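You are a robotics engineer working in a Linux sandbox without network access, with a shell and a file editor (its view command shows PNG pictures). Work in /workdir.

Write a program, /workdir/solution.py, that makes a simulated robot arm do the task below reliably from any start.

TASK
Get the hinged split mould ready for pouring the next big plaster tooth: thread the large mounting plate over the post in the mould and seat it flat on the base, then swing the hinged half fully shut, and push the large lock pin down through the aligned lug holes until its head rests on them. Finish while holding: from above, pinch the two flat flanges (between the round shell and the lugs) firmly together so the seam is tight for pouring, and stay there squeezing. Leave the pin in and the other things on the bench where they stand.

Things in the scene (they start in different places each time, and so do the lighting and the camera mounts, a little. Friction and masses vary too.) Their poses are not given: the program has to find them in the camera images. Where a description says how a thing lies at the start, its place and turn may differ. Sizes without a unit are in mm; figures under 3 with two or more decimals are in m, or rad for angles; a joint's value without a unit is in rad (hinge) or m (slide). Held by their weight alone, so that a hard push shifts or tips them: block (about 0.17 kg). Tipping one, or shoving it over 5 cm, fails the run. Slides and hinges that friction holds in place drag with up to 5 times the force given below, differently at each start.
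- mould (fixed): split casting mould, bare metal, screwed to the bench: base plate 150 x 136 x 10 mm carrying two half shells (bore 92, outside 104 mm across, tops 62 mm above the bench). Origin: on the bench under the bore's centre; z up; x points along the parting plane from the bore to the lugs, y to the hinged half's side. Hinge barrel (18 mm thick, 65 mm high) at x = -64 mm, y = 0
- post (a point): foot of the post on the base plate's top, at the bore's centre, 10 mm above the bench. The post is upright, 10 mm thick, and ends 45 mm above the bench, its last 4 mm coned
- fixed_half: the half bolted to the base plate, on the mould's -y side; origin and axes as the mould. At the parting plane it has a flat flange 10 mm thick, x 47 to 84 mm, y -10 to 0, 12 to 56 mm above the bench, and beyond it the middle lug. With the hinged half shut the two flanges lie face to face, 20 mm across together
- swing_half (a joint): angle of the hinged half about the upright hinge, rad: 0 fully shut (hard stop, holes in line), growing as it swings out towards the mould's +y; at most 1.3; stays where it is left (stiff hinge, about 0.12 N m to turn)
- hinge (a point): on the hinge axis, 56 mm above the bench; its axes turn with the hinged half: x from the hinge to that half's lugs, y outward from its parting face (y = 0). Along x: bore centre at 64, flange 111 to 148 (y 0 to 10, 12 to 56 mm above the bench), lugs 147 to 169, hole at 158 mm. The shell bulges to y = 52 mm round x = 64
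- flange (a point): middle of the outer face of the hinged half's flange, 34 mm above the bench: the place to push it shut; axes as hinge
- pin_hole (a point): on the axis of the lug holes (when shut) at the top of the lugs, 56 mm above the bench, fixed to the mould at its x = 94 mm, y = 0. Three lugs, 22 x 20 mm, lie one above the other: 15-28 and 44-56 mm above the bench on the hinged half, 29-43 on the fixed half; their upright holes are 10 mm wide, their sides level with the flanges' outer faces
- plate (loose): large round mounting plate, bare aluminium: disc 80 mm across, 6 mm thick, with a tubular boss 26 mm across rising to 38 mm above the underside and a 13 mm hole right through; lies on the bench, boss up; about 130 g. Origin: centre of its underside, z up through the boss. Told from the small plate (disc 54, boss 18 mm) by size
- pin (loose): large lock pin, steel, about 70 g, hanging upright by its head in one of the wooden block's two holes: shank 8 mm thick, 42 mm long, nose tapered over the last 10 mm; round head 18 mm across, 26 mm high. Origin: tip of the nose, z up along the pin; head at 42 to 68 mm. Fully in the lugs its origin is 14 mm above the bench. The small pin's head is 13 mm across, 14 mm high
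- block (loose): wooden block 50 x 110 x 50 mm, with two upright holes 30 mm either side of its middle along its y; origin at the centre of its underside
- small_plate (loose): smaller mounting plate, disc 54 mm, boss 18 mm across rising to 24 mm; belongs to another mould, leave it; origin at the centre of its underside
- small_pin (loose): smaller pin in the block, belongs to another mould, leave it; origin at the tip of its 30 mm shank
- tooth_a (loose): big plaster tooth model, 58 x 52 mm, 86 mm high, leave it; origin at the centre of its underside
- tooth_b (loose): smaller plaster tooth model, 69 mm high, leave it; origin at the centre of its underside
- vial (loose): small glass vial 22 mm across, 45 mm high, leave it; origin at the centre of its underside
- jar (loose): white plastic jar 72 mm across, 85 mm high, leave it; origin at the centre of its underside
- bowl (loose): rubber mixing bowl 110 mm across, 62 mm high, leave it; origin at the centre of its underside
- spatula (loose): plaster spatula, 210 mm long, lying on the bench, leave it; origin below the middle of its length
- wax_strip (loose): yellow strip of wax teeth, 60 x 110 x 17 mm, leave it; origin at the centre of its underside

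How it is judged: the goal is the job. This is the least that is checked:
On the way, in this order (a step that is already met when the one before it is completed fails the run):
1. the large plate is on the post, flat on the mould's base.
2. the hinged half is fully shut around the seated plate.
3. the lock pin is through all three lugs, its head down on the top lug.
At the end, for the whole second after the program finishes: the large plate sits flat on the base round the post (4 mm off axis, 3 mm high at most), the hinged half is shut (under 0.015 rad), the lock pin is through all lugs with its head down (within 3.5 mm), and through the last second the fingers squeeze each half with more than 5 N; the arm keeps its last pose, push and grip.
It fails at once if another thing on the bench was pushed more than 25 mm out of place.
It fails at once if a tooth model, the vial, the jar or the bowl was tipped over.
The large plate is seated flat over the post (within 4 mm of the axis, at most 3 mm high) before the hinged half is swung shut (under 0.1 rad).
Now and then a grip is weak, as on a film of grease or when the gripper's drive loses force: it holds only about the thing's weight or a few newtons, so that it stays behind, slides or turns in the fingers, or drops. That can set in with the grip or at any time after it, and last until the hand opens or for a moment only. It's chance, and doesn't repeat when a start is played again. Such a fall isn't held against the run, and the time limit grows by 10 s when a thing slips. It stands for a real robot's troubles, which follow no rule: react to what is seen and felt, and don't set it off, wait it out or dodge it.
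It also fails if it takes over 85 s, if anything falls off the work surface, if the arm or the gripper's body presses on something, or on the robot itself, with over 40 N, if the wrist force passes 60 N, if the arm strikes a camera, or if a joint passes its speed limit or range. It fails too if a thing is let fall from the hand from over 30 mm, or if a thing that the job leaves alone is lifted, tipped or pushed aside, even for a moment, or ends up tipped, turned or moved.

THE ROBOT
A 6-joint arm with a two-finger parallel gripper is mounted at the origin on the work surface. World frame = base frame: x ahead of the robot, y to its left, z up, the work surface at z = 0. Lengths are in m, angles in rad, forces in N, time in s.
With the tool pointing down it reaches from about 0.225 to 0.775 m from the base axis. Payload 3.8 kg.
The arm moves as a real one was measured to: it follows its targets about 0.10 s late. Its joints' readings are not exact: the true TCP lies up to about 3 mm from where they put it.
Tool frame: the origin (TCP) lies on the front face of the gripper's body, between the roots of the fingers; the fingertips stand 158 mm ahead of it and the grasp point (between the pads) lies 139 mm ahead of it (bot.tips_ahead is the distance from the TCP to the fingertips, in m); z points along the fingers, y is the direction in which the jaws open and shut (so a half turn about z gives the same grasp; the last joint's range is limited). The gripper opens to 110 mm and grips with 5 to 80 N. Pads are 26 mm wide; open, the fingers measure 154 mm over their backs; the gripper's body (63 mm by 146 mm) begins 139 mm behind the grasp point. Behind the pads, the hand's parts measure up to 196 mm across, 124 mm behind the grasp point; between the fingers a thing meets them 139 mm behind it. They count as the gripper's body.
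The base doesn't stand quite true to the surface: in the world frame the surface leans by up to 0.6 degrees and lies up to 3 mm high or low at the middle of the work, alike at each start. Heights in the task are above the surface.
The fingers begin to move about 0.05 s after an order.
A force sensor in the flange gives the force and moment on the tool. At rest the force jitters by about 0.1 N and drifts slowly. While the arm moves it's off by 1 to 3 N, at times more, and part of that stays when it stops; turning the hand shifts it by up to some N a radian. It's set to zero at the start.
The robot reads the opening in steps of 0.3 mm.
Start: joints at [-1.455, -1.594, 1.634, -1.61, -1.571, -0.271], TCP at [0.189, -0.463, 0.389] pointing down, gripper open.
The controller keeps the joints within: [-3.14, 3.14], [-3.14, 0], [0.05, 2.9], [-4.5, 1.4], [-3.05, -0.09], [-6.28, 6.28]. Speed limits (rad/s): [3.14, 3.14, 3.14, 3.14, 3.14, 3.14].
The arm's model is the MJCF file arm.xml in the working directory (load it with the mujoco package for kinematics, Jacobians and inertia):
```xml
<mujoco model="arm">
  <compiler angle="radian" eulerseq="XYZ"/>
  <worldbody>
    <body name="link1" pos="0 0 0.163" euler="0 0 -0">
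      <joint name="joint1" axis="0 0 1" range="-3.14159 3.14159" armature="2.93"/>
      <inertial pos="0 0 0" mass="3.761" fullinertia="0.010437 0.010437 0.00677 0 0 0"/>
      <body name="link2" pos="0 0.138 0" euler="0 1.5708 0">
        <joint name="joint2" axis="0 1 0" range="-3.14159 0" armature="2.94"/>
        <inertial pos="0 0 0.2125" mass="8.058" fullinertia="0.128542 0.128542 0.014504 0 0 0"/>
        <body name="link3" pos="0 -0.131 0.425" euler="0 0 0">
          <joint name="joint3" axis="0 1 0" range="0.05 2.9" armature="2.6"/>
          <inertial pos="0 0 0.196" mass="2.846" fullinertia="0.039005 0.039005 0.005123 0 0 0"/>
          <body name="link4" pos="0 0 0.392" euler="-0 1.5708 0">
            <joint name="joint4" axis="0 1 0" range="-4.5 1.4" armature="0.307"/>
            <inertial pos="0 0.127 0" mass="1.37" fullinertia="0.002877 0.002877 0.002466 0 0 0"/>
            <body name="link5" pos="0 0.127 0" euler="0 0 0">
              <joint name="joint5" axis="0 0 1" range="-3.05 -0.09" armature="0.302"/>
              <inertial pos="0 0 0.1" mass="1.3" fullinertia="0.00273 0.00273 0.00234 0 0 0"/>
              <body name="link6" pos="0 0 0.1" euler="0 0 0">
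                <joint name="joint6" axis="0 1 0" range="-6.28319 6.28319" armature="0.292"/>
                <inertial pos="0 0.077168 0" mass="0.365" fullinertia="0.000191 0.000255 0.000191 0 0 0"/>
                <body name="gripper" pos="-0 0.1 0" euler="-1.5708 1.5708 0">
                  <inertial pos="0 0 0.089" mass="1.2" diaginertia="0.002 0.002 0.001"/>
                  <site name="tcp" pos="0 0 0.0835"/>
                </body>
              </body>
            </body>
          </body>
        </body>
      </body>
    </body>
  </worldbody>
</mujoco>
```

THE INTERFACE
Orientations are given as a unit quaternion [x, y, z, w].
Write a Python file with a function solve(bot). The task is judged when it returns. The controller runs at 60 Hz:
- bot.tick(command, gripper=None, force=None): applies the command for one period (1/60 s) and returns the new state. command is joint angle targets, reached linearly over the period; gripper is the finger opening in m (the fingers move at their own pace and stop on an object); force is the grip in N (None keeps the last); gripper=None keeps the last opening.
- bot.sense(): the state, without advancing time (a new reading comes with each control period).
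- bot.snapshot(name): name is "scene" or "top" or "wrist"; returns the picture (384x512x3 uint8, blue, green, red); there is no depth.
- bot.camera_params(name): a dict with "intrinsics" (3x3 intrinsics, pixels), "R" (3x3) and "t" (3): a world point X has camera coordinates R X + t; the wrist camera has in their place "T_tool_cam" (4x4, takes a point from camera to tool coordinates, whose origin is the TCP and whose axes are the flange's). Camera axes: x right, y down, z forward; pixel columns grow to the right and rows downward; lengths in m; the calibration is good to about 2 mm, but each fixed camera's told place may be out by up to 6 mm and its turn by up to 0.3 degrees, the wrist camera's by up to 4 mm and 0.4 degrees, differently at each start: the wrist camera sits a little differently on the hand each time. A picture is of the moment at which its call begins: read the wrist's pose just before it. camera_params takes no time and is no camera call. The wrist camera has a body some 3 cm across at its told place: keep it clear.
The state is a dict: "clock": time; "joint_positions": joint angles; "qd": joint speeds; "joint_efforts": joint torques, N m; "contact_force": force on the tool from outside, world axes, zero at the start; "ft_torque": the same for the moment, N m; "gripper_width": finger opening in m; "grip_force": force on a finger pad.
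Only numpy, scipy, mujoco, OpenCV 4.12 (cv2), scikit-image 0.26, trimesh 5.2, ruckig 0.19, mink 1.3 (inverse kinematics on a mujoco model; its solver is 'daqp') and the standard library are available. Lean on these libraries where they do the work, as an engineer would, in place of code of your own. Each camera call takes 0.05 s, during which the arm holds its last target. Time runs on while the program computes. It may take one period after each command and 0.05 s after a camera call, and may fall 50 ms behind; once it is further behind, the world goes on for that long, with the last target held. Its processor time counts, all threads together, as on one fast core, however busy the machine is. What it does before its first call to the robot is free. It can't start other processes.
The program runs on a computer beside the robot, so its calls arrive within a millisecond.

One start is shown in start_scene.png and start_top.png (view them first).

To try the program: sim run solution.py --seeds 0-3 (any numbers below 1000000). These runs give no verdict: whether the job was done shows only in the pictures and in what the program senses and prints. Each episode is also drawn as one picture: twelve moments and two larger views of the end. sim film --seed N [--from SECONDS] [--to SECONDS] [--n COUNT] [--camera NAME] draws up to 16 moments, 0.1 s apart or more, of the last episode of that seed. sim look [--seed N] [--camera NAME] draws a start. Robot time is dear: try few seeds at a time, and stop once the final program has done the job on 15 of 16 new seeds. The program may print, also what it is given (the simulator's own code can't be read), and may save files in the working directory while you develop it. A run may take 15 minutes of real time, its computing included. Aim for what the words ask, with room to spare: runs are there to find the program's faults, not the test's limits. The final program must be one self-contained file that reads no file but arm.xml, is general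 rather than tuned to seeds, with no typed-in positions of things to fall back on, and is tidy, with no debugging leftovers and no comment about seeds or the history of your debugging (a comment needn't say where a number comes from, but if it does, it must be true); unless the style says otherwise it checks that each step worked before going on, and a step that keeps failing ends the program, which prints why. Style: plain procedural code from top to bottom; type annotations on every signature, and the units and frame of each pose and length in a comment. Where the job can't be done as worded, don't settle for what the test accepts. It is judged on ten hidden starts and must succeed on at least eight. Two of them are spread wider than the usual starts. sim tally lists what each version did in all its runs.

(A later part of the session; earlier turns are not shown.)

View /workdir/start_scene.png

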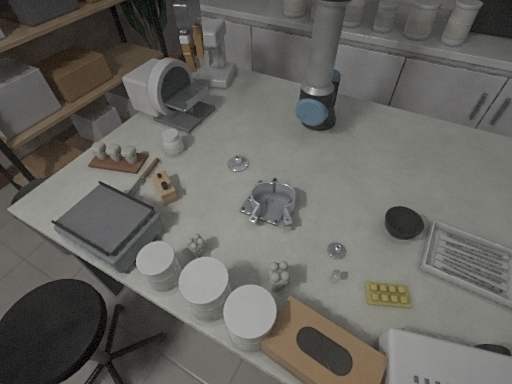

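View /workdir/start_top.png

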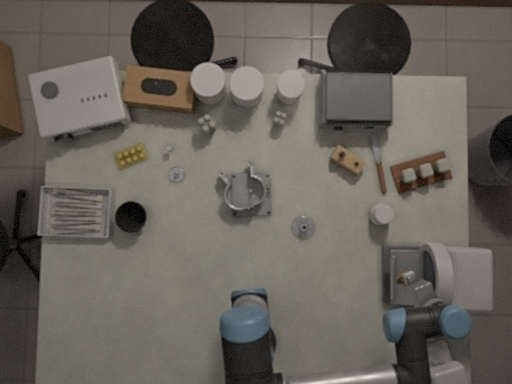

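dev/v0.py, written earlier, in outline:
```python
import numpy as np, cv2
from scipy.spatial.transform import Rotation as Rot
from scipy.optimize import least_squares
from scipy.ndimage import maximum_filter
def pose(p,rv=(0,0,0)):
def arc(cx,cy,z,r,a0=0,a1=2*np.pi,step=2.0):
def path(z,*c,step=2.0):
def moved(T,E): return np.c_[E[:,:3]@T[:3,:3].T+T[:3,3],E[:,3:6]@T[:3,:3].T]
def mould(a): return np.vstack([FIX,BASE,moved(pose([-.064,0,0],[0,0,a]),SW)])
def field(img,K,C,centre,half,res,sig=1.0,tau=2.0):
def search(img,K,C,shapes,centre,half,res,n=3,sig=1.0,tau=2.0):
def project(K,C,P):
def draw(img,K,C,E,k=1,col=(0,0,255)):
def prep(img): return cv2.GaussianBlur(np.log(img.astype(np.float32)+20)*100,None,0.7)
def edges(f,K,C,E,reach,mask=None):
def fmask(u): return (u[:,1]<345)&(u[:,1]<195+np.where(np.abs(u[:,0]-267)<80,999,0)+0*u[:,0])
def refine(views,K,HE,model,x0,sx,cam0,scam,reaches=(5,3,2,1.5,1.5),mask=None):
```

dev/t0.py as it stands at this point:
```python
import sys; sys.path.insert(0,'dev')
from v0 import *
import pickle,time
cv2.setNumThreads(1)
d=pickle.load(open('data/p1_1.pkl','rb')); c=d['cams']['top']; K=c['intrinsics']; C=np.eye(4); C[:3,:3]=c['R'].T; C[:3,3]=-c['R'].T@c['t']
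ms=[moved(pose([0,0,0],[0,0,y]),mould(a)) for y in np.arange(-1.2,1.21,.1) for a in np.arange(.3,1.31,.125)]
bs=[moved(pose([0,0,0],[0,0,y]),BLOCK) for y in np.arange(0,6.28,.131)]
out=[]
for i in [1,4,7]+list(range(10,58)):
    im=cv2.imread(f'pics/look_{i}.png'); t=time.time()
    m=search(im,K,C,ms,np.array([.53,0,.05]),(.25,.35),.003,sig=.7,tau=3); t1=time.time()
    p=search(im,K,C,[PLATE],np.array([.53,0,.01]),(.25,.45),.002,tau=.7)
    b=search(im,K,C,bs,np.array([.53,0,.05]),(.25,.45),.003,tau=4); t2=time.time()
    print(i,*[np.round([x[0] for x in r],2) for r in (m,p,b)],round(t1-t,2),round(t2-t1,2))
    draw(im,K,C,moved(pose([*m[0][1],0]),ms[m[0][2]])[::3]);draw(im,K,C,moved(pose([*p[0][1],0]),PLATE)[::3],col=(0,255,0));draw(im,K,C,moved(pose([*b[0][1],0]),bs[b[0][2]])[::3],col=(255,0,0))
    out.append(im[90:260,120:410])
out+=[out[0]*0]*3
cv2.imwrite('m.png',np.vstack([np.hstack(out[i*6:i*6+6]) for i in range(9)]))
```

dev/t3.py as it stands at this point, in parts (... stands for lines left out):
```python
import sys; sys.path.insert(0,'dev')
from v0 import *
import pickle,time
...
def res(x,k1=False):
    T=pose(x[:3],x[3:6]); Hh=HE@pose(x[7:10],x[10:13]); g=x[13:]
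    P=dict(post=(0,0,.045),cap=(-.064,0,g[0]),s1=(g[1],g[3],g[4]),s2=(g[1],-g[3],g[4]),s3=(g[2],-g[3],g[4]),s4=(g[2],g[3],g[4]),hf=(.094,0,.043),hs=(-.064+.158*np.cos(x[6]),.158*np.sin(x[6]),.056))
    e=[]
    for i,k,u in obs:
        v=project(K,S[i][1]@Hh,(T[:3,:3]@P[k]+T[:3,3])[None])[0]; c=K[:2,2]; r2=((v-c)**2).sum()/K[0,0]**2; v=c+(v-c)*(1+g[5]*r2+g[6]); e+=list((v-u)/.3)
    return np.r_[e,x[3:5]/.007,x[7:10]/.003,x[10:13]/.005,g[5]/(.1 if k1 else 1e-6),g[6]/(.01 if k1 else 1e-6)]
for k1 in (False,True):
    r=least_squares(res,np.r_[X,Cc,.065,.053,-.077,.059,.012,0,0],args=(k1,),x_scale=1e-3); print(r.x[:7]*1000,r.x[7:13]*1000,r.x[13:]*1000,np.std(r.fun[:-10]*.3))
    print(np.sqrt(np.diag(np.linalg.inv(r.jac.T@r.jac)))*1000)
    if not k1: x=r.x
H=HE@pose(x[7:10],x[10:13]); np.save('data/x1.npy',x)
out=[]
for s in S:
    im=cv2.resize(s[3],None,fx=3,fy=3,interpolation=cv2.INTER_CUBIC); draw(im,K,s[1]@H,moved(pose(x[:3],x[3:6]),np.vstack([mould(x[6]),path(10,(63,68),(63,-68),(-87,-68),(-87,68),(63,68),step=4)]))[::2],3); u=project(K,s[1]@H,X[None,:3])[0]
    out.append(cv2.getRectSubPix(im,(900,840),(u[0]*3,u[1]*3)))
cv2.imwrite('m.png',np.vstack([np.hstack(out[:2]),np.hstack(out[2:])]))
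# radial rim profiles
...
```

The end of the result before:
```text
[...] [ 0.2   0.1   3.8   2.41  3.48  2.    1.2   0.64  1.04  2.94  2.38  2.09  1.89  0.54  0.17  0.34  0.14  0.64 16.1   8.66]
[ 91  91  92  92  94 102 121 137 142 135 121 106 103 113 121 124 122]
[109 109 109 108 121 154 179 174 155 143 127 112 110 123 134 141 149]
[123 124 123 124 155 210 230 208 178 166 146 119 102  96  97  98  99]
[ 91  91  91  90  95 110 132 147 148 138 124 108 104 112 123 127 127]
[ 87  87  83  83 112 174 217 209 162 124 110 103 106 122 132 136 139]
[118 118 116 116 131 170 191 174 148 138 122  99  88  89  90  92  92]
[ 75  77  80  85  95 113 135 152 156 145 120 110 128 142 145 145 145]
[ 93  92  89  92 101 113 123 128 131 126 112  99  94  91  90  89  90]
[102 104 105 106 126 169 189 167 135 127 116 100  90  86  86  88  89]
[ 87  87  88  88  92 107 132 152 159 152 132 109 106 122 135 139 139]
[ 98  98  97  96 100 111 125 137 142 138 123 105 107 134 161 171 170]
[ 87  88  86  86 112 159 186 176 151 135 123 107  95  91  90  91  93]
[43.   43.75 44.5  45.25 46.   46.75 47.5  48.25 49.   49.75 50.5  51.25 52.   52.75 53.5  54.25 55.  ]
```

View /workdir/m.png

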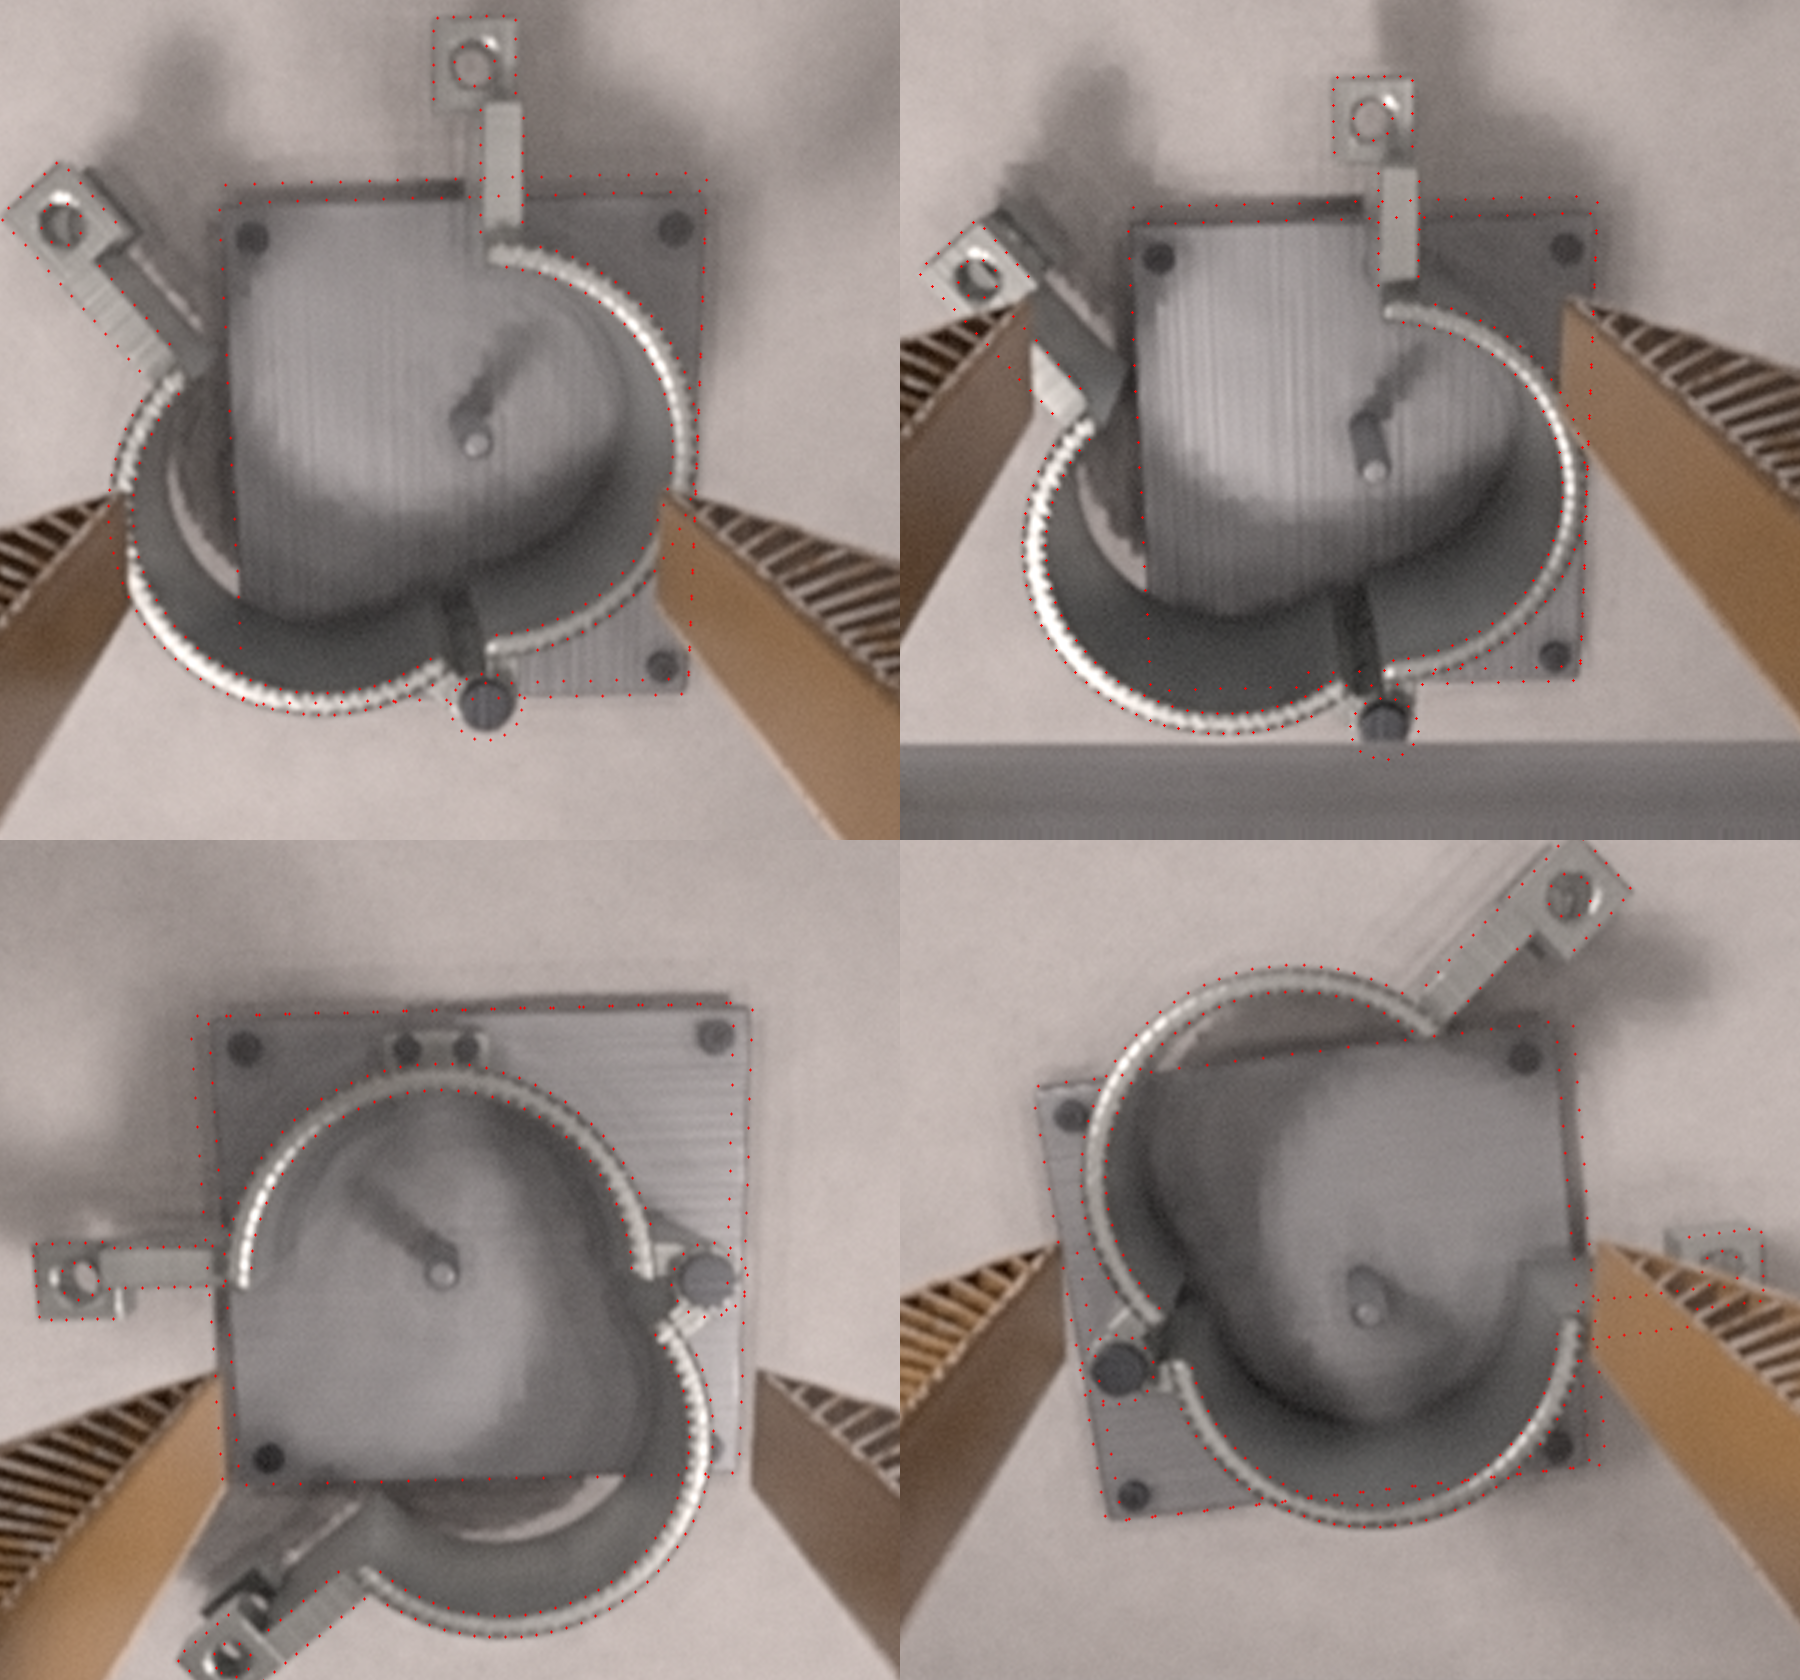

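```bash
cd /workdir; cat > dev/a_head.py <<'E'
"""Get the hinged split mould ready for pouring: seat the plate, shut the mould, pin it, pinch the seam.

Units are m, rad, N and s unless a name or comment says mm. A pose is a 4x4 matrix that takes a point
from the thing's own frame to the frame named beside it. "World" is the robot's base frame, "tool" the
TCP frame, "mould" the frame on the bench under the bore's centre (x to the lugs, y to the hinged half).
"""
from dataclasses import dataclass, field
from typing import Any, Callable, NamedTuple

import cv2
import mink
import mujoco
import numpy as np
import ruckig
from scipy.ndimage import maximum_filter
from scipy.spatial.transform import Rotation

Array = np.ndarray
MM = 1e-3
DT = 1 / 60                 # s, control period
TRIES = 4                   # attempts at a step before the program gives up

# The mould, mould frame, m.
HINGE_X = -0.064
HOLE_X = 0.094
PINCH_X = 0.068             # middle of the pads on the flanges, clear of the shell
BASE_TOP = 0.010
POST_TOP = 0.045
LUG_TOP = 0.056
RIM_TOP = 0.062
FLANGES_THICK = 0.020       # both flanges, face to face
PUSH_RADIUS = 0.135         # from the hinge to where the fingers push the hinged half

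# The loose things, each in its own frame, m.
BOSS_WIDTH = 0.026
BOSS_TOP = 0.038
BLOCK_TOP = 0.050
HEAD_WIDTH = 0.018
SHANK_LENGTH = 0.042
PIN_LENGTH = 0.068

# The hand.
FULL_OPEN = 0.110           # m between the pads
CLEAR_Z = 0.125             # m, world: fingertip height that clears everything in the work area
VIEW_DISTANCE = 0.275       # m from the wrist camera down to the thing it measures


class StepFailed(Exception):
    """A step cannot be done; the message says why."""


class View(NamedTuple):
    """One picture and the place it was taken from."""
    image: Array            # log brightness of each colour, so that edges count by their contrast
    intrinsics: Array       # 3x3, pixels
    carrier: Array          # pose in world of what carries the camera (the tool; identity for a fixed one)
    clear: Array            # per pixel: 1 where the hand does not hide the scene


@dataclass
class Rig:
    """The robot and what the program has learnt about it."""
    bot: Any
    kinematics: mink.Configuration
    joints: Array           # rad, last commanded
    target: Array           # last commanded pose of the fingertip frame, world
    mount: Array            # pose of the wrist camera, fingertip frame
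    state: dict = field(default_factory=dict)


# ---------------------------------------------------------------- poses

def pose(position: Array | tuple = (0, 0, 0), turn: Array | tuple = (0, 0, 0)) -> Array:
    """Pose from a position (m) and a rotation vector (rad)."""
    matrix = np.eye(4)
    matrix[:3, :3] = cv2.Rodrigues(np.asarray(turn, float))[0]
    matrix[:3, 3] = position
    return matrix


def hand_down(position: Array | tuple, yaw: float) -> Array:
    """Fingertip pose at position (m), pointing down, its x axis at yaw (rad); same frame as position."""
    return pose(position, (0, 0, yaw)) @ pose(turn=(np.pi, 0, 0))


def shifted(frame: Array, offset: Array | tuple) -> Array:
    """The pose moved by offset (m), which is given in the pose's parent frame."""
    return pose(offset) @ frame


def yaw_of(frame: Array) -> float:
    """Heading of the pose's x axis about the parent's z, rad."""
    return float(np.arctan2(frame[1, 0], frame[0, 0]))


def hinge_frame(swing: float) -> Array:
    """Pose of the hinged half at angle swing (rad), mould frame; origin on the bench under the hinge."""
    return pose((HINGE_X, 0, 0), (0, 0, swing))

E
cat > dev/b_shapes.py <<'E'

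# ---------------------------------------------------------------- outlines
# An outline is an N x 7 array of edge points: position (m), unit tangent, and polarity (+1 if the picture
# is brighter to the right of the tangent as seen from above, 0 if either side may be).

def arc(x: float, y: float, z: float, radius: float, start: float = 0.0, stop: float = 2 * np.pi,
        polarity: float = 0.0, step: float = 1.5) -> Array:
    """Level anticlockwise arc about (x, y, z); lengths in mm, angles in rad."""
    count = max(int(radius * (stop - start) / step), 8)
    angle = start + (np.arange(count) + 0.5) / count * (stop - start)
    cos, sin, one = np.cos(angle), np.sin(angle), np.ones(count)
    return np.c_[(x + radius * cos) * MM, (y + radius * sin) * MM, z * MM * one, -sin, cos, 0 * one, polarity * one]


def lines(z: float, corners: list[tuple[float, float]], step: float = 1.5) -> Array:
    """Level polyline through corners (x, y) at height z; lengths in mm."""
    parts = []
    for first, second in zip(corners, corners[1:]):
        start, span = np.array([*first, z], float), np.array([*np.subtract(second, first), 0], float)
        count = max(int(np.linalg.norm(span) / step), 2)
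        share = (np.arange(count)[:, None] + 0.5) / count
        parts.append(np.c_[(start + share * span) * MM, np.tile(span / np.linalg.norm(span), (count, 1)), 0 * share])
    return np.vstack(parts)


def placed(frame: Array, outline: Array) -> Array:
    """The outline carried into the parent frame of the pose."""
    turn = frame[:3, :3].T
    return np.c_[outline[:, :3] @ turn + frame[:3, 3], outline[:, 3:6] @ turn, outline[:, 6]]


# Mould frame. The rims' bright top begins at radius 46.8 mm; the screws and the hinge's cap are dark.
FIXED_HALF = np.vstack([
    arc(0, 0, 62, 46.8, -3.05, -0.1, polarity=1, step=2),
    lines(56, [(54, 0), (82, 0)]), lines(56, [(54, -10), (82, -10)]),
    arc(-64, 0, 65, 6.5, polarity=1),
    *[arc(x, y, 13, 4.7, polarity=1) for x, y in ((53, 59), (53, -59), (-77, -59))]])
MIDDLE_LUG = np.vstack([lines(43, [(87, -10), (105, -10), (105, 10), (85, 10)]), arc(94, 0, 43, 5)])
BASE_PLATE = lines(10, [(63, 68), (63, -68), (-87, -68), (-87, 0)], step=4)
# Hinge frame.
HINGED_HALF = np.vstack([
    arc(64, 0, 62, 46.8, 0.1, 3.05, polarity=1, step=2),
    lines(56, [(118, 0), (146, 0)]), lines(56, [(118, 10), (169, 10), (169, -10), (148, -10)]),
    arc(158, 0, 56, 5)])
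# Plate frame.
PLATE = np.vstack([arc(0, 0, 6, 40), arc(0, 0, 38, 13), arc(0, 0, 38, 6.5, polarity=1, step=1)])
PLATE_FROM_AFAR = np.vstack([arc(0, 0, 6, 40), arc(0, 0, 38, 9)])
# Block frame, the large pin in the hole at +y.
BLOCK = np.vstack([lines(50, [(25, 55), (-25, 55), (-25, -55), (25, -55), (25, 55)], step=2),
                   arc(0, 30, 76, 9, step=1), arc(0, -30, 64, 6.5, step=1)])
# Pin frame.
PIN_TOP = arc(0, 0, 68, 9, step=0.7)


def mould_outline(values: Array) -> Array:
    """Outline of the mould in world, from its position (m), rotation vector (rad) and swing (rad)."""
    parts = [FIXED_HALF, placed(hinge_frame(values[6]), HINGED_HALF), MIDDLE_LUG]
    return placed(pose(values[:3], values[3:6]), np.vstack(parts))


# ---------------------------------------------------------------- seeing

def log_brightness(picture: Array) -> Array:
    """The picture on a scale where one unit is about one per cent of brightness."""
    return 100 * np.log(picture.astype(np.float32) + 20)


def project(intrinsics: Array, camera: Array, points: Array) -> Array:
    """Pixels of points (N x 3, m) for a camera whose pose is given in the points' frame."""
    rays = (points - camera[:3, 3]) @ camera[:3, :3] @ intrinsics.T
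    return rays[:, :2] / rays[:, 2:]


def clear_of_hand(intrinsics: Array, mount: Array, opening: float) -> Array:
    """Mask of the wrist picture, 0 where the hand stands at this opening (m); mount: fingertip frame."""
    # Each part is the hull of cross-sections (half width in x, y from, y to, z), fingertip frame, m.
    inner = opening / 2 - 0.002
    finger = [(0.013, inner, inner + 0.008, 0.002), (0.016, inner, inner + 0.034, -0.115)]
    carriage = [(0.022, inner, inner + 0.048, -0.120), (0.022, inner, inner + 0.048, -0.158)]
    body = [(0.034, 0.0, 0.100, -0.156), (0.0, 0.0, 0.100, -0.156)]
    mask = np.ones((384, 512), np.float32)
    for part in (finger, carriage, body):
        corners = np.array([(x, y, z) for half, *ys, z in part for x in (-half, half) for y in ys])
        for side in (1, -1):
            pixels = project(intrinsics, mount, corners * (1, side, 1))
            cv2.fillConvexPoly(mask, cv2.convexHull(pixels.astype(np.int32)), 0)
    return mask


def edge_directions(view: View, camera: Array, corner: Array, size: Array, cell: float, faint: float) -> list[Array]:
    """Edge direction (cos and sin of twice the normal's angle) on a level grid in world.

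    The grid starts at corner (m) and has size cells of cell m. Edges much weaker than faint (brightness
    per cell) count little, and stronger ones all count alike.
    """
    seen = np.linalg.inv(camera)
    warp = view.intrinsics @ np.c_[seen[:3, :2] * cell, seen[:3] @ np.r_[corner, 1]]
    flags = cv2.INTER_LINEAR | cv2.WARP_INVERSE_MAP
    flat = cv2.warpPerspective(view.image, warp, tuple(size), flags=flags, borderMode=cv2.BORDER_REPLICATE)
    clear = cv2.warpPerspective(view.clear, warp, tuple(size), flags=flags)
    flat = cv2.GaussianBlur(flat, None, 1.0)
    gx, gy = cv2.Sobel(flat, -1, 1, 0, scale=1 / 8), cv2.Sobel(flat, -1, 0, 1, scale=1 / 8)
    xx, yy, xy = (gx * gx).mean(2), (gy * gy).mean(2), (gx * gy).mean(2)
    gain = clear / (xx + yy + faint ** 2)
    return [(xx - yy) * gain, 2 * xy * gain]


def search(view: View, mount: Array, outlines: list[Array], centre: Array, reach: tuple[float, float],
           cell: float, faint: float) -> list[tuple[float, Array, int]]:
    """Slide each outline over the bench and return the best places as (score, world xy in m, which outline).

    centre (world, m) is the middle of the searched area at the outlines' typical height; reach (m) is the
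    area's half size. A score of 1 means that every edge was seen.
    """
    camera = view.carrier @ mount
    eye = camera[:3, 3]
    spots = []
    for outline in outlines:
        points = outline[:, :3] + (*centre[:2], 0)
        on_plane = eye + (points - eye) * (centre[2] - eye[2]) / (points[:, 2:] - eye[2])
        spots.append(np.round((on_plane[:, :2] - centre[:2]) / cell).astype(int))
    low, high = np.vstack(spots).min(0), np.vstack(spots).max(0)
    steps = np.ceil(np.array(reach) / cell).astype(int)
    corner = centre + np.r_[(low - steps) * cell, 0]
    directions = edge_directions(view, camera, corner, high - low + 2 * steps + 1, cell, faint)
    scores = []
    for outline, spot in zip(outlines, spots):
        twice_normal = 2 * np.arctan2(outline[:, 4], outline[:, 3]) + np.pi
        score = 0
        for direction, wanted in zip(directions, (np.cos(twice_normal), np.sin(twice_normal))):
            template = np.zeros((high - low + 1)[::-1], np.float32)
            np.add.at(template, tuple((spot - low).T[::-1]), wanted / len(outline))
            score = score + cv2.matchTemplate(direction, template, cv2.TM_CCORR)
        scores.append(score)
    best, which = np.max(scores, 0), np.argmax(scores, 0)
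    peaks = np.argwhere(best == maximum_filter(best, int(0.06 / cell)))
    peaks = peaks[np.argsort(-best[tuple(peaks.T)])][:12]
    return [(float(best[row, col]), centre[:2] + (np.array([col, row]) - steps) * cell, int(which[row, col]))
            for row, col in peaks]


def find_edges(view: View, mount: Array, outline: Array, reach: float) -> tuple[Array, Array, Array]:
    """For each outline point (world), the nearest clear edge within reach pixels: (pixel, normal, weight)."""
    camera = view.carrier @ mount
    pixels = project(view.intrinsics, camera, outline[:, :3])
    along = project(view.intrinsics, camera, outline[:, :3] + MM * outline[:, 3:6]) - pixels
    along /= np.linalg.norm(along, axis=1, keepdims=True)
    across = np.c_[-along[:, 1], along[:, 0]]
    offsets = np.arange(-reach - 1, reach + 1.01, 0.5)
    grid = pixels[:, None] + offsets[:, None] * across[:, None]
    profile = np.mean([cv2.remap(view.image, np.float32(grid + k * along[:, None]), None, cv2.INTER_CUBIC,
                                 borderMode=cv2.BORDER_REPLICATE) for k in (-1, 0, 1)], 0)
    slope = profile[:, 2:] - profile[:, :-2]
    strength = np.sqrt((slope ** 2).mean(2)) * (slope.mean(2) * outline[:, 6:] >= 0)
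    before, middle, after = strength[:, :-2], strength[:, 1:-1], strength[:, 2:]
    offsets = offsets[2:-2]
    merit = (middle >= after) * (middle > before) * middle / (middle + 8) * np.exp(-(offsets / reach) ** 2)
    pick = np.arange(len(pixels)), merit.argmax(1)
    bend = np.minimum(before[pick] - 2 * middle[pick] + after[pick], -1e-6)
    shift = offsets[pick[1]] + np.clip(0.25 * (before[pick] - after[pick]) / bend, -0.25, 0.25)
    clear = cv2.remap(view.clear, np.float32(pixels[None]), None, cv2.INTER_NEAREST)[0]
    weight = clear * (merit[pick] > 0) * middle[pick] ** 2 / (middle[pick] ** 2 + 3 ** 2)
    return pixels + shift[:, None] * across, across, weight


def fit(views: list[View], mount: Array, model: Callable[[Array], Array], guess: Array, spread: Array,
        reaches: tuple[float, ...] = (4, 3, 2, 1.5, 1.5), seeds: list[Array] | None = None
        ) -> tuple[Array, Array, float]:
    """Fit a model's values to the edges in the views; return (values, camera mount, share of edges seen).

    guess and spread are the values' prior mean and deviation. With seeds, one set of values for each
    view, the edges are first sought where those put them, and the camera mount is corrected as well.
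    """
    count = len(guess)
    prior = np.r_[guess, np.zeros(6)] if seeds else np.array(guess, float)
    scale = np.r_[spread, [0.003] * 3, [0.005] * 3] if seeds else np.array(spread, float)

    def unpack(scaled: Array) -> tuple[Array, Array]:
        values = prior + scale * scaled
        return values[:count], mount @ pose(values[count:-3], values[-3:]) if seeds else mount

    def misses(scaled: Array, edges: list[tuple[Array, Array, Array]]) -> Array:
        values, camera = unpack(scaled)
        points = model(values)[:, :3]
        return np.concatenate([((project(view.intrinsics, view.carrier @ camera, points) - pixel) * normal).sum(1)
                               for view, (pixel, normal, _) in zip(views, edges)])

    # Reweighted Gauss-Newton steps, with the edges sought anew in an ever narrower band.
    scaled = np.zeros(len(prior))
    for stage, reach in enumerate(reaches):
        values, camera = unpack(scaled)
        starts = seeds if seeds and stage == 0 else [values] * len(views)
        edges = [find_edges(view, camera, model(start), reach) for view, start in zip(views, starts)]
        seen = np.concatenate([weight for _, _, weight in edges])
        for tolerance in (3 * reach, 0.5 * reach, 0.3 * reach):
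            miss = misses(scaled, edges)
            slopes = np.array([misses(scaled + nudge, edges) - miss for nudge in 1e-4 * np.eye(len(prior))]) / 1e-4
            weighted = slopes * seen / (1 + (miss / tolerance) ** 2)
            scaled -= np.linalg.solve(weighted @ slopes.T + np.eye(len(prior)), weighted @ miss + scaled)
    return *unpack(scaled), float(np.mean(seen * (np.abs(misses(scaled, edges)) < 0.9)))

E
cat dev/a_head.py dev/b_shapes.py > dev/v1.py
cat > dev/t4.py <<'E'
import sys; sys.path.insert(0,'dev')
from v1 import *
from v0 import draw
import pickle,time
cv2.setNumThreads(1)
np.set_printoptions(precision=2,suppress=True,linewidth=150)
d=pickle.load(open('data/p1_1.pkl','rb')); K=d['cams']['wrist']['intrinsics']; TIP=pose((0,0,.1578)); HE=np.linalg.inv(TIP)@d['cams']['wrist']['T_tool_cam']
mk=lambda s: View(cv2.GaussianBlur(log_brightness(s[3]),None,.6),K,s[1]@TIP,clear_of_hand(K,HE,s[2]['gripper_width']))
S=[s for s in d['shots'] if s[0]=='m']; V=[mk(s) for s in S]
sx=np.array([.01,.01,.004,.006,.006,.1,.1]); seeds=[]
for v in V:
    t=time.time()
    Y=[np.array([0,0,0,0,0,y,a]) for y in np.arange(-.2,.21,.04) for a in np.arange(.45,1.0,.05)]
    r=search(v,HE,[mould_outline(y) for y in Y],np.array([.49,.07,.055]),(.03,.03),.0015,3)[0]
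    x,_,q=fit([v],HE,mould_outline,Y[r[2]]+np.r_[r[1],0,0,0,0,0],sx); seeds.append(x); print(r[0],x*1000,q,time.time()-t)
xr=np.load('data/x1.npy'); Hr=HE@pose(xr[7:10],xr[10:13]); print('ref',xr[:7]*1000,(Hr@np.linalg.inv(HE)@[-.03,0,.06,1])[:3]*1000)
for idx in ([0,1,2,3],[0,2],[0,3],[2,3],[0,2,3]):
    t=time.time(); sd=[seeds[i] for i in idx]; x,H,q=fit([V[i] for i in idx],HE,mould_outline,np.mean(sd,0),sx,(2,2,1.5,1.5),sd)
    print(idx,x*1000,round(q,2),round(time.time()-t,2),(H@np.linalg.inv(HE)@[-.03,0,.06,1])[:3]*1000)
    if len(idx)==4: X,HH=x,H
for v in V: x,_,q=fit([v],HH,mould_outline,X,sx); print(x*1000,q)
for s in d['shots']:
    if s[0] in 'pf':
        v=mk(s); r=search(v,HH,[PLATE],np.array([.49,-.27,.015]),(.1,.1),.0015,1.5); x,_,q=fit([v],HH,lambda x:placed(pose(x),PLATE),np.r_[r[0][1],0],[.01,.01,.003]); print('plate',r[0][0],r[1][0],x*1000,q)
    if s[0]=='b':
        v=mk(s); A=np.arange(0,6.28,.1); r=search(v,HH,[placed(pose(turn=(0,0,a)),BLOCK) for a in A],np.array([.63,-.16,.06]),(.03,.03),.0015,3); 
        x,_,q=fit([v],HH,lambda x:placed(pose(x[:3],(0,0,x[3])),BLOCK),np.r_[r[0][1],0,A[r[0][2]]],[.01,.01,.003,.1]); p=(pose(x[:3],(0,0,x[3]))@[0,.03,.008,1])[:3]
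        y,_,q2=fit([v],HH,lambda x:placed(pose(x),PIN_TOP),p,[.003,.003,.001]); print('block',r[0][0],x*1000,q,p*1000,y*1000,q2)
out=[(s[3]*(.5+.5*mk(s).clear[...,None])).astype(np.uint8) for s in d['shots'][-4:]]
cv2.imwrite('m.png',np.vstack([np.hstack(out[:2]),np.hstack(out[2:])]))
E
python dev/t4.py
```

View /workdir/m.png

```text
0.5325425863265991 [495.95  60.52   0.33  -1.15  -3.98  23.38 688.55] 0.6250434517860413 0.5579116344451904
0.313701331615448 [495.89  60.86   0.07  -0.05  -1.51  22.12 561.47] 0.3775104582309723 0.533078670501709
0.4792882204055786 [501.61  58.92   0.16  -1.97  -9.23  24.11 690.33] 0.5682528018951416 0.5178508758544922
0.4284234941005707 [494.05  55.65   0.39   2.33   0.64  22.22 686.94] 0.5209540128707886 0.43491125106811523
ref [497.72  57.     0.77   0.73  -0.34  27.64 686.75] [-31.74  -3.38  60.05]
[0, 1, 2, 3] [498.07  57.11   0.42  -1.1   -5.94  27.47 687.17] 0.53 0.06 [-31.94  -3.31  60.02]
[0, 2] [498.06  56.91   0.26  -4.46  -9.59  24.15 688.19] 0.6 0.04 [-31.87  -3.48  60.06]
[0, 3] [497.89  57.15   0.51  -0.56  -2.52  24.07 687.19] 0.57 0.04 [-32.01  -3.43  59.98]
[2, 3] [498.02  57.07   0.39   0.08  -7.38  23.08 687.47] 0.54 0.04 [-31.93  -3.4   59.97]
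[0, 2, 3] [497.99  57.05   0.42  -0.9   -6.65  23.62 687.29] 0.57 0.05 [-31.94  -3.43  59.99]
[498.07  56.98   0.54  -5.45  -5.95  28.88 687.29] 0.6304082870483398
[498.21  57.23   0.73  -1.32  -5.09  26.47 687.12] 0.4366688132286072
[498.24  57.02   0.05  -1.72  -9.92  27.93 690.5 ] 0.5669015645980835
[498.    57.19   0.45   0.59  -4.63  26.78 686.87] 0.5195876359939575
block 0.6017579436302185 [ 633.3  -175.47    0.59  426.03] 0.6292576789855957 [ 620.91 -148.15    8.59] [ 621.38 -148.22    8.51] 0.7782340049743652
block 0.6681703329086304 [ 633.24 -175.53   -0.56  426.91] 0.730951726436615 [ 620.82 -148.23    7.44] [ 620.84 -148.62    7.41] 0.7228602170944214
plate 0.6201938986778259 0.1375599205493927 [ 493.79 -288.2     3.36] 0.5660192370414734
plate 0.6582933664321899 0.14429084956645966 [ 493.11 -288.07    0.08] 0.5541824102401733
plate 0.4199104905128479 0.15554951131343842 [ 496.91 -290.1    -0.58] 0.23357455432415009
plate 0.45242494344711304 0.15041816234588623 [ 496.67 -289.72    1.27] 0.24092288315296173
```

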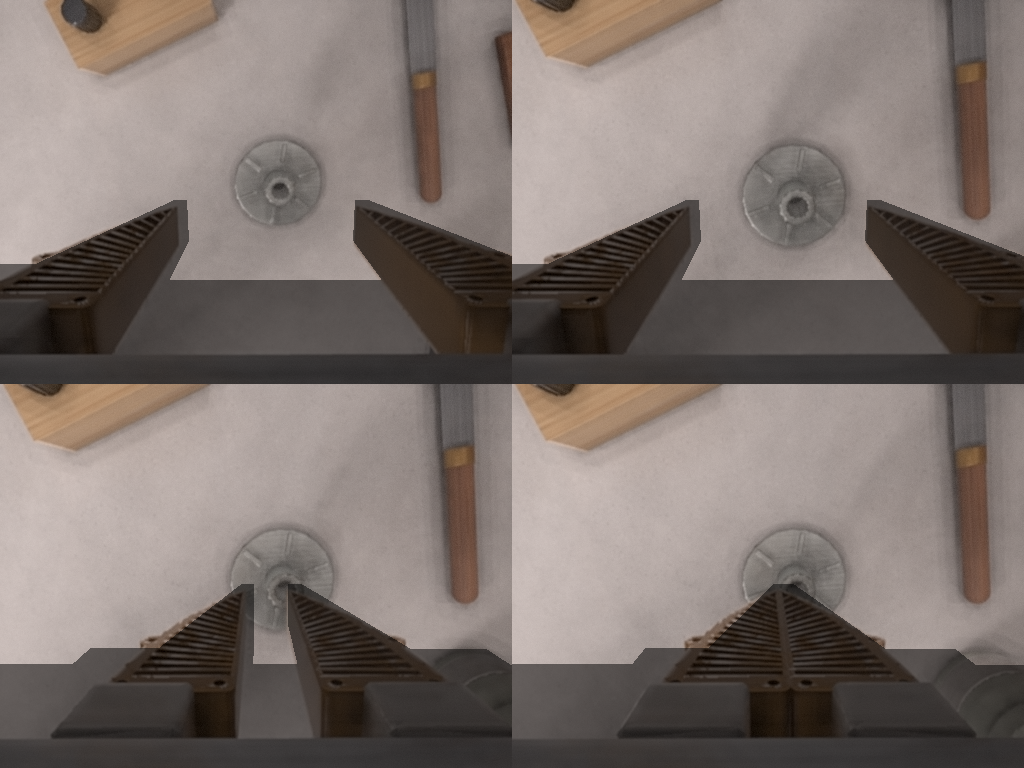

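```bash
cd /workdir; python - <<'E'
s=open('dev/b_shapes.py').read()
s=s.replace("carriage = [(0.022, inner, inner + 0.048, -0.120), (0.022, inner, inner + 0.048, -0.158)]","carriage = [(0.017, inner, inner + 0.045, -0.120), (0.017, inner, inner + 0.045, -0.158)]")
s=s.replace("body = [(0.034, 0.0, 0.100, -0.156), (0.0, 0.0, 0.100, -0.156)]","body = [(0.024, 0.0, 0.100, -0.158), (0.0, 0.0, 0.100, -0.158)]")
open('dev/b_shapes.py','w').write(s)
E
cat > dev/c_move.py <<'E'

# ---------------------------------------------------------------- moving and feeling

def fingertips(rig: Rig, joints: Array) -> Array:
    """Pose of the fingertip frame in world for these joint angles (rad)."""
    rig.kinematics.update(joints)
    tcp = rig.kinematics.get_transform_frame_to_world("tcp", "site").as_matrix()
    return tcp @ pose((0, 0, rig.bot.tips_ahead))


def hand_pose(rig: Rig) -> Array:
    """Measured pose of the fingertip frame, world."""
    return fingertips(rig, rig.state["joint_positions"])


def command(rig: Rig, target: Array) -> None:
    """Send the fingertip frame to target (world) for one period."""
    task = mink.FrameTask("tcp", "site", position_cost=1.0, orientation_cost=1.0)
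    task.set_target(mink.SE3.from_matrix(target @ pose((0, 0, -rig.bot.tips_ahead))))
    rig.kinematics.update(rig.joints)
    for _ in range(2):
        rig.kinematics.integrate_inplace(mink.solve_ik(rig.kinematics, [task], DT, "daqp", damping=1e-7), DT)
    if np.abs(rig.kinematics.q - rig.joints).max() > 3.0 * DT:
        raise StepFailed("the arm cannot follow the path within its joint speeds")
    rig.joints, rig.target = rig.kinematics.q, target
    rig.state = rig.bot.tick(rig.joints)


def hold(rig: Rig, seconds: float, opening: float | None = None, force: float | None = None) -> Array:
    """Keep the arm's target, optionally order the fingers (m, N); return the mean wrist force (N, world)."""
    forces = []
    for _ in range(max(round(seconds / DT), 1)):
        rig.state = rig.bot.tick(rig.joints, opening, force)
        forces.append(rig.state["contact_force"])
    return np.mean(forces, 0)


def settle(rig: Rig) -> None:
    """Wait for the arm to reach its target."""
    for _ in range(30):
        hold(rig, DT)
        if np.abs(rig.state["joint_positions"] - rig.joints).max() < 2e-4:
            return


def progress(length: float, turn: float, speed: float) -> list[float]:
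    """Share of the way done after each period, for a path of length (m) and turn (rad) at speed (m/s)."""
    length, turn = max(length, 1e-4), max(turn, 1e-4)
    plan = ruckig.InputParameter(1)
    plan.current_position, plan.target_position = [0.0], [1.0]
    plan.max_velocity = [min(speed / length, 1.8 / turn)]
    plan.max_acceleration = [min(1.5 / length, 7.0 / turn)]
    plan.max_jerk = [min(15.0 / length, 70.0 / turn)]
    motion = ruckig.Trajectory(1)
    ruckig.Ruckig(1).calculate(plan, motion)
    return [motion.at_time(min(t, motion.duration))[0][0] for t in np.arange(DT, motion.duration + DT, DT)]


def move(rig: Rig, goal: Array, speed: float = 0.4) -> None:
    """Take the fingertip frame straight to goal (world) at up to speed (m/s)."""
    start = rig.target
    way = goal[:3, 3] - start[:3, 3]
    turn = Rotation.from_matrix(start[:3, :3].T @ goal[:3, :3]).as_rotvec()
    for share in progress(np.linalg.norm(way), np.linalg.norm(turn), speed):
        command(rig, shifted(start @ pose(turn=share * turn), share * way))


def rise(rig: Rig, height: float, speed: float = 0.3) -> None:
    """Lift the fingertips straight up to height (m, world) unless they are there already."""
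    if rig.target[2, 3] < height - MM:
        move(rig, shifted(rig.target, (0, 0, height - rig.target[2, 3])), speed)


def travel(rig: Rig, goal: Array, height: float = CLEAR_Z) -> None:
    """Go to goal (fingertip pose, world), crossing the bench no lower than height (m)."""
    rise(rig, height)
    move(rig, shifted(goal, (0, 0, max(height - goal[2, 3], 0))))
    if goal[2, 3] < height:
        move(rig, goal, 0.3)


def set_fingers(rig: Rig, opening: float, force: float | None = None) -> float:
    """Order an opening (m) and a grip (N), wait until the fingers stand still, and return their opening."""
    hold(rig, 0.15, opening, force)
    for _ in range(30):
        before = rig.state["gripper_width"]
        hold(rig, 0.05)
        if abs(rig.state["gripper_width"] - before) < 0.2 * MM:
            break
    return rig.state["gripper_width"]


def press(rig: Rig, direction: Array, distance: float, speed: float, limit: float, rest: Array) -> tuple[bool, Array]:
    """Advance along direction (world) by up to distance (m) until limit (N) resists.

    rest is the wrist force (N, world) without contact. Returns whether something resisted, and the force then.
    """
    start = rig.target
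    for step in np.arange(speed * DT, distance + speed * 0.2, speed * DT):
        command(rig, shifted(start, direction * min(step, distance)))
        force = rig.state["contact_force"] - rest
        if np.linalg.norm(force) > limit:
            command(rig, shifted(rig.target, direction * ((hand_pose(rig) - rig.target)[:3, 3] @ direction)))
            return True, force
    return False, force


def wrist_view(rig: Rig) -> View:
    """Take a wrist picture once the arm is still."""
    settle(rig)
    carrier, opening = hand_pose(rig), rig.state["gripper_width"]
    image = cv2.GaussianBlur(log_brightness(rig.bot.snapshot("wrist")), None, 0.6)
    intrinsics = rig.bot.camera_params("wrist")["intrinsics"]
    return View(image, intrinsics, carrier, clear_of_hand(intrinsics, rig.mount, opening))


def look_at(rig: Rig, point: Array, yaw: float, aside: float = 0.05, distance: float = VIEW_DISTANCE) -> View:
    """Picture of point (world, m) from distance (m) above; it lies aside m off the tool axis, towards the camera."""
    goal = hand_down(point, yaw) @ pose((aside, 0, -distance - rig.mount[2, 3]))
    hold(rig, DT, FULL_OPEN)
    travel(rig, goal)
    return wrist_view(rig)

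E
cat > dev/d_task0.py <<'E'
DOWN=np.array([0,0,-1.])
def solve(bot):
    np.set_printoptions(precision=2,suppress=True,linewidth=150)
    cv2.setNumThreads(1)
    kin=mink.Configuration(mujoco.MjModel.from_xml_path("arm.xml"))
    st=bot.sense()
    rig=Rig(bot,kin,np.array(st["joint_positions"]),np.eye(4),pose((0,0,-bot.tips_ahead))@bot.camera_params("wrist")["T_tool_cam"],st)
    rig.target=hand_pose(rig)
    def say(*a): print(round(rig.state['clock'],2),*a)
    c=bot.camera_params("top"); C=np.eye(4); C[:3,:3]=c['R'].T; C[:3,3]=-c['R'].T@c['t']
    top=View(log_brightness(bot.snapshot("top")),c['intrinsics'],np.eye(4),np.ones((384,512),np.float32))
    Y=[np.array([0,0,0,0,0,y,a]) for y in np.arange(-1.2,1.21,.12) for a in np.arange(.3,1.31,.16)]
    r=search(top,C,[np.vstack([mould_outline(y),placed(pose(turn=y[3:6]),BASE_PLATE)]) for y in Y],np.array([.53,0,.05]),(.25,.35),.0035,3)
    g=Y[r[0][2]]+np.r_[r[0][1],0,0,0,0,0]; say('top',r[0][0],r[1][0],g)
    A=np.arange(0,6.28,.131); b=search(top,C,[placed(pose(turn=(0,0,a)),BLOCK) for a in A],np.array([.53,0,.05]),(.25,.45),.003,4)[0]
    ps=[p for p in search(top,C,[PLATE_FROM_AFAR],np.array([.53,0,.01]),(.25,.45),.002,.5) if np.linalg.norm(p[1]-b[1])>.06 and np.linalg.norm(p[1]-g[:2])>.1]
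    sx=np.array([.01,.01,.004,.004,.004,.1,.1]); V=[];seeds=[]
    for k,dy in enumerate((np.pi/2,np.pi,np.pi*1.5)):
        v=look_at(rig,(pose(g[:3],g[3:6])@[.01,.02,.055,1])[:3],g[5]+dy,.045,.29)
        Y=[np.array([0,0,0,0,0,g[5]+y,g[6]+a]) for y in np.arange(-.15,.16,.05) for a in np.arange(-.24,.25,.06)] if k==0 else [g*[0,0,1,1,1,1,1]]
        r=search(v,rig.mount,[mould_outline(y) for y in Y],np.r_[g[:2],.055],(.03,.03),.002,3)[0]
        g,_,q=fit([v],rig.mount,mould_outline,Y[r[2]]+np.r_[r[1],0,0,0,0,0],sx); say(r[0],g*1000,q); V.append(v); seeds.append(g)
    g,H,q=fit(V,rig.mount,mould_outline,np.mean(seeds,0),sx,(2,2,1.5,1.5),seeds); say(g*1000,q,(H-rig.mount)[:3,3]*1000); rig.mount=H
    M=pose(g[:3],(0,0,g[5])); yaw=g[5]+np.pi
    v=look_at(rig,np.r_[ps[0][1],.06],yaw)
    r=search(v,H,[PLATE],np.r_[ps[0][1],.015],(.1,.1),.0015,1.5)[0]
    def pm(x): return placed(pose(x),PLATE)
    p,_,q=fit([v],H,pm,np.r_[r[1],g[2]],[.01,.01,.002]); say('plate',r[0],p*1000,q)
    hold(rig,DT,.046)
    move(rig,hand_down(p+[0,0,.06],yaw)); move(rig,hand_down(p+[0,0,.015],yaw),.15); settle(rig)
    say(set_fingers(rig,0,40),rig.state['grip_force']); wrist_view(rig)
    rise(rig,CLEAR_Z); move(rig,M@hand_down((0,0,.125),np.pi)); move(rig,M@hand_down((0,0,.015+.052),np.pi),.15); wrist_view(rig)
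    rest=hold(rig,.1)
    say(press(rig,DOWN,.016,.012,8,rest),(np.linalg.inv(M)@hand_pose(rig))[:3,3]*1000)
    say(press(rig,DOWN,.019,.03,8,rest),(np.linalg.inv(M)@hand_pose(rig))[:3,3]*1000)
    say(press(rig,DOWN,.014,.01,8,rest),(np.linalg.inv(M)@hand_pose(rig))[:3,3]*1000)
    hold(rig,.3); set_fingers(rig,.04); rise(rig,.1); wrist_view(rig)
    def pusher(a,z): return M@hinge_frame(a)@hand_down((PUSH_RADIUS,.010+.006,z),np.pi)
    a0=g[6]+.06
    hold(rig,DT,0,20); move(rig,pusher(a0,.1)); move(rig,pusher(a0,.038),.15)
    rest=hold(rig,.1)
    for s in progress((a0-.05)*PUSH_RADIUS,a0,.1): command(rig,pusher(a0+(.05-a0)*s,.038))
    say(press(rig,-M[:3,1],.015,.01,12,rest),(np.linalg.inv(M)@hand_pose(rig))[:3,3]*1000); hold(rig,.3)
    move(rig,shifted(rig.target,M[:3,1]*.004)); rise(rig,.1)
    v=look_at(rig,(M@[.05,0,.055,1])[:3],yaw,.045)
    g2,_,q=fit([v],H,mould_outline,np.r_[g[:6],0],sx*[.2,.2,.2,.2,.2,.1,.3]); say('shut',g2*1000,q)
    v=look_at(rig,np.r_[b[1],.076],yaw)
    AA=np.r_[A[b[2]]+np.arange(-.2,.21,.1),A[b[2]]+np.pi+np.arange(-.2,.21,.1)]
    r=search(v,H,[placed(pose(turn=(0,0,a)),BLOCK) for a in AA],np.r_[b[1],.06],(.03,.03),.0015,3)[0]
    def bm(x): return placed(pose(x[:3],(0,0,x[3])),BLOCK)
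    x,_,q=fit([v],H,bm,np.r_[r[1],g[2],AA[r[2]]],[.01,.01,.002,.1]); p=(pose(x[:3],(0,0,x[3]))@[0,.03,.008,1])[:3]
    def nm(x): return placed(pose(x),PIN_TOP)
    p2,_,q2=fit([v],H,nm,p,[.003,.003,.0005]); say('pin',r[0],p*1000,q,p2*1000,q2)
    hold(rig,DT,.036)
    move(rig,hand_down(p2+[0,0,.085],yaw)); move(rig,hand_down(p2+[0,0,.048],yaw),.15); settle(rig)
    say(set_fingers(rig,0,30),rig.state['grip_force']); wrist_view(rig)
    rise(rig,.14,.1);  wrist_view(rig)
    M=pose(g2[:3],(0,0,g2[5]))
    move(rig,M@hand_down((HOLE_X,0,.14),np.pi)); move(rig,M@hand_down((HOLE_X,0,.056+.048+.006),np.pi),.15); wrist_view(rig)
    rest=hold(rig,.1)
    say(press(rig,DOWN,.018,.012,8,rest),(np.linalg.inv(M)@hand_pose(rig))[:3,3]*1000)
    say(press(rig,DOWN,.024,.02,8,rest),(np.linalg.inv(M)@hand_pose(rig))[:3,3]*1000)
    say(press(rig,DOWN,.012,.01,8,rest),(np.linalg.inv(M)@hand_pose(rig))[:3,3]*1000)
    hold(rig,.3); set_fingers(rig,.04); rise(rig,.095); set_fingers(rig,0,10); rest=hold(rig,.1)
    say(press(rig,DOWN,.02,.01,8,rest),(np.linalg.inv(M)@hand_pose(rig))[:3,3]*1000); hold(rig,.3)
    rise(rig,.1); set_fingers(rig,.04); wrist_view(rig)
    move(rig,M@hand_down((PINCH_X,0,.1),np.pi)); move(rig,M@hand_down((PINCH_X,0,.022),np.pi),.1); settle(rig); rest=hold(rig,.1)
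    say(set_fingers(rig,0,10),rig.state['grip_force'],hold(rig,.2)-rest)
    for dy in (.0003,-.0006,.0003):
        move(rig,shifted(rig.target,M[:3,1]*dy)); hold(rig,.3); say(dy,rig.state['gripper_width'],rig.state['grip_force'],M[:3,:3].T@(hold(rig,.2)-rest))
    say(set_fingers(rig,0,30),rig.state['grip_force'],hold(rig,.2)-rest)
E
cat > dev/rec.py <<'E'

_solve=solve
class _Rec:
    def __init__(s,b): s.b=b; s.log=[]; s.shots=[]; s.tips_ahead=b.tips_ahead; s.last=None
    def tick(s,q,g=None,f=None):
        st=s.b.tick(q,g,f); s.log.append((np.array(q),g,f,st)); s.last=st; return st
    def sense(s): s.last=s.b.sense(); return s.last
    def camera_params(s,n): return s.b.camera_params(n)
    def snapshot(s,n):
        im=s.b.snapshot(n); s.shots.append((n,s.last,im)); return im
def solve(bot):
    import pickle,glob,traceback
    r=_Rec(bot)
    try: _solve(r)
    except Exception: print(traceback.format_exc())
    n=len(glob.glob('data/run_*.pkl')); import os,time
    name=f"data/run_{int(time.time()*1000)%10**9}.pkl"
    pickle.dump(dict(log=r.log,shots=r.shots,cams={c:bot.camera_params(c) for c in ('top','scene','wrist')}),open(name,'wb')); print(name)
E
cat dev/a_head.py dev/b_shapes.py dev/c_move.py dev/d_task0.py dev/rec.py > dev/try0.py; time sim run dev/try0.py --seeds 1
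```

```text
seed 1: ran (44.35 s, 0.38 s of it while the program computed)
  peaks (forces smoothed over 0.04 s; joint_speed as a share of its limit): {'wrist_N': 14.73, 'joint_speed': 0.61}
  printed:
    0.0 top 0.4959666430950165 0.17567302286624908 [ 0.49  0.07  0.    0.    0.   -0.    0.78]
    2.77 0.6044175624847412 [501.51  59.4    0.66   1.62  -4.38  26.21 684.55] 0.780052661895752
    4.7 0.6616564989089966 [496.04  60.56   0.76  -0.41  -5.96  25.79 685.01] 0.7565140128135681
    6.48 0.6229039430618286 [494.61  54.81   0.07  -0.36  -4.69  23.06 686.51] 0.7284238338470459
    6.48 [498.25  57.1    0.56  -0.83  -7.28  26.29 685.12] 0.7532269954681396 [-1.82 -2.72  0.04]
    8.45 plate 0.6221606731414795 [ 491.63 -289.     -3.75] 0.6138283610343933
    10.02 0.022445999999999997 39.912568335283964
    14.5 (False, array([-0.26, -0.15, -1.13])) [-0.12  0.03 50.92]
    15.32 (False, array([ 0.26, -0.15, -1.5 ])) [-0.21  0.02 31.92]
    16.92 (False, array([-0.07, -0.39,  4.38])) [ 0.24 -0.01 18.26]
    22.0 (True, array([ 1.98, 12.05,  0.27])) [69.91 17.56 37.9 ]
    24.55 shut [497.99  56.82  -0.07  -0.98  -7.33  26.7   -1.65] 0.7337149977684021
    26.08 pin 0.6230115294456482 [ 621.   -148.27    8.37] 0.6630057096481323 [ 621.34 -148.31    8.29] 0.9069306254386902
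    27.58 0.012641999999999999 30.13523374669603
    32.28 (False, array([-0.38, -0.99, -0.1 ])) [93.94  0.01 91.95]
    33.67 (False, array([-0.67, -1.03, -0.35])) [93.93  0.   67.96]
    34.37 (True, array([-1.52, -1.65,  8.49])) [94.22 -0.03 62.28]
    37.62 (True, array([-0.88,  0.2 ,  8.21])) [94.35 -0.05 79.73]
    40.83 0.01935 9.999939054250717 [ 0.14  0.44 -0.03]
    41.43 0.0003 0.01935 9.999815672636032 [ 0.17 -0.79 -0.02]
    42.05 -0.0006 0.01935 10.000224262475967 [0.31 2.05 0.23]
    42.65 0.0003 0.01935 10.000082552433014 [0.12 0.73 0.11]
    43.05 0.018317999999999997 30.000135898590088 [ 0.14  0.58 -0.18]
    data/run_221240946.pkl
seed 1 drawn, picture: /workdir/pics/film_3_1.png
1 run

real	1m56.676s
user	0m0.037s
sys	0m0.018s
```

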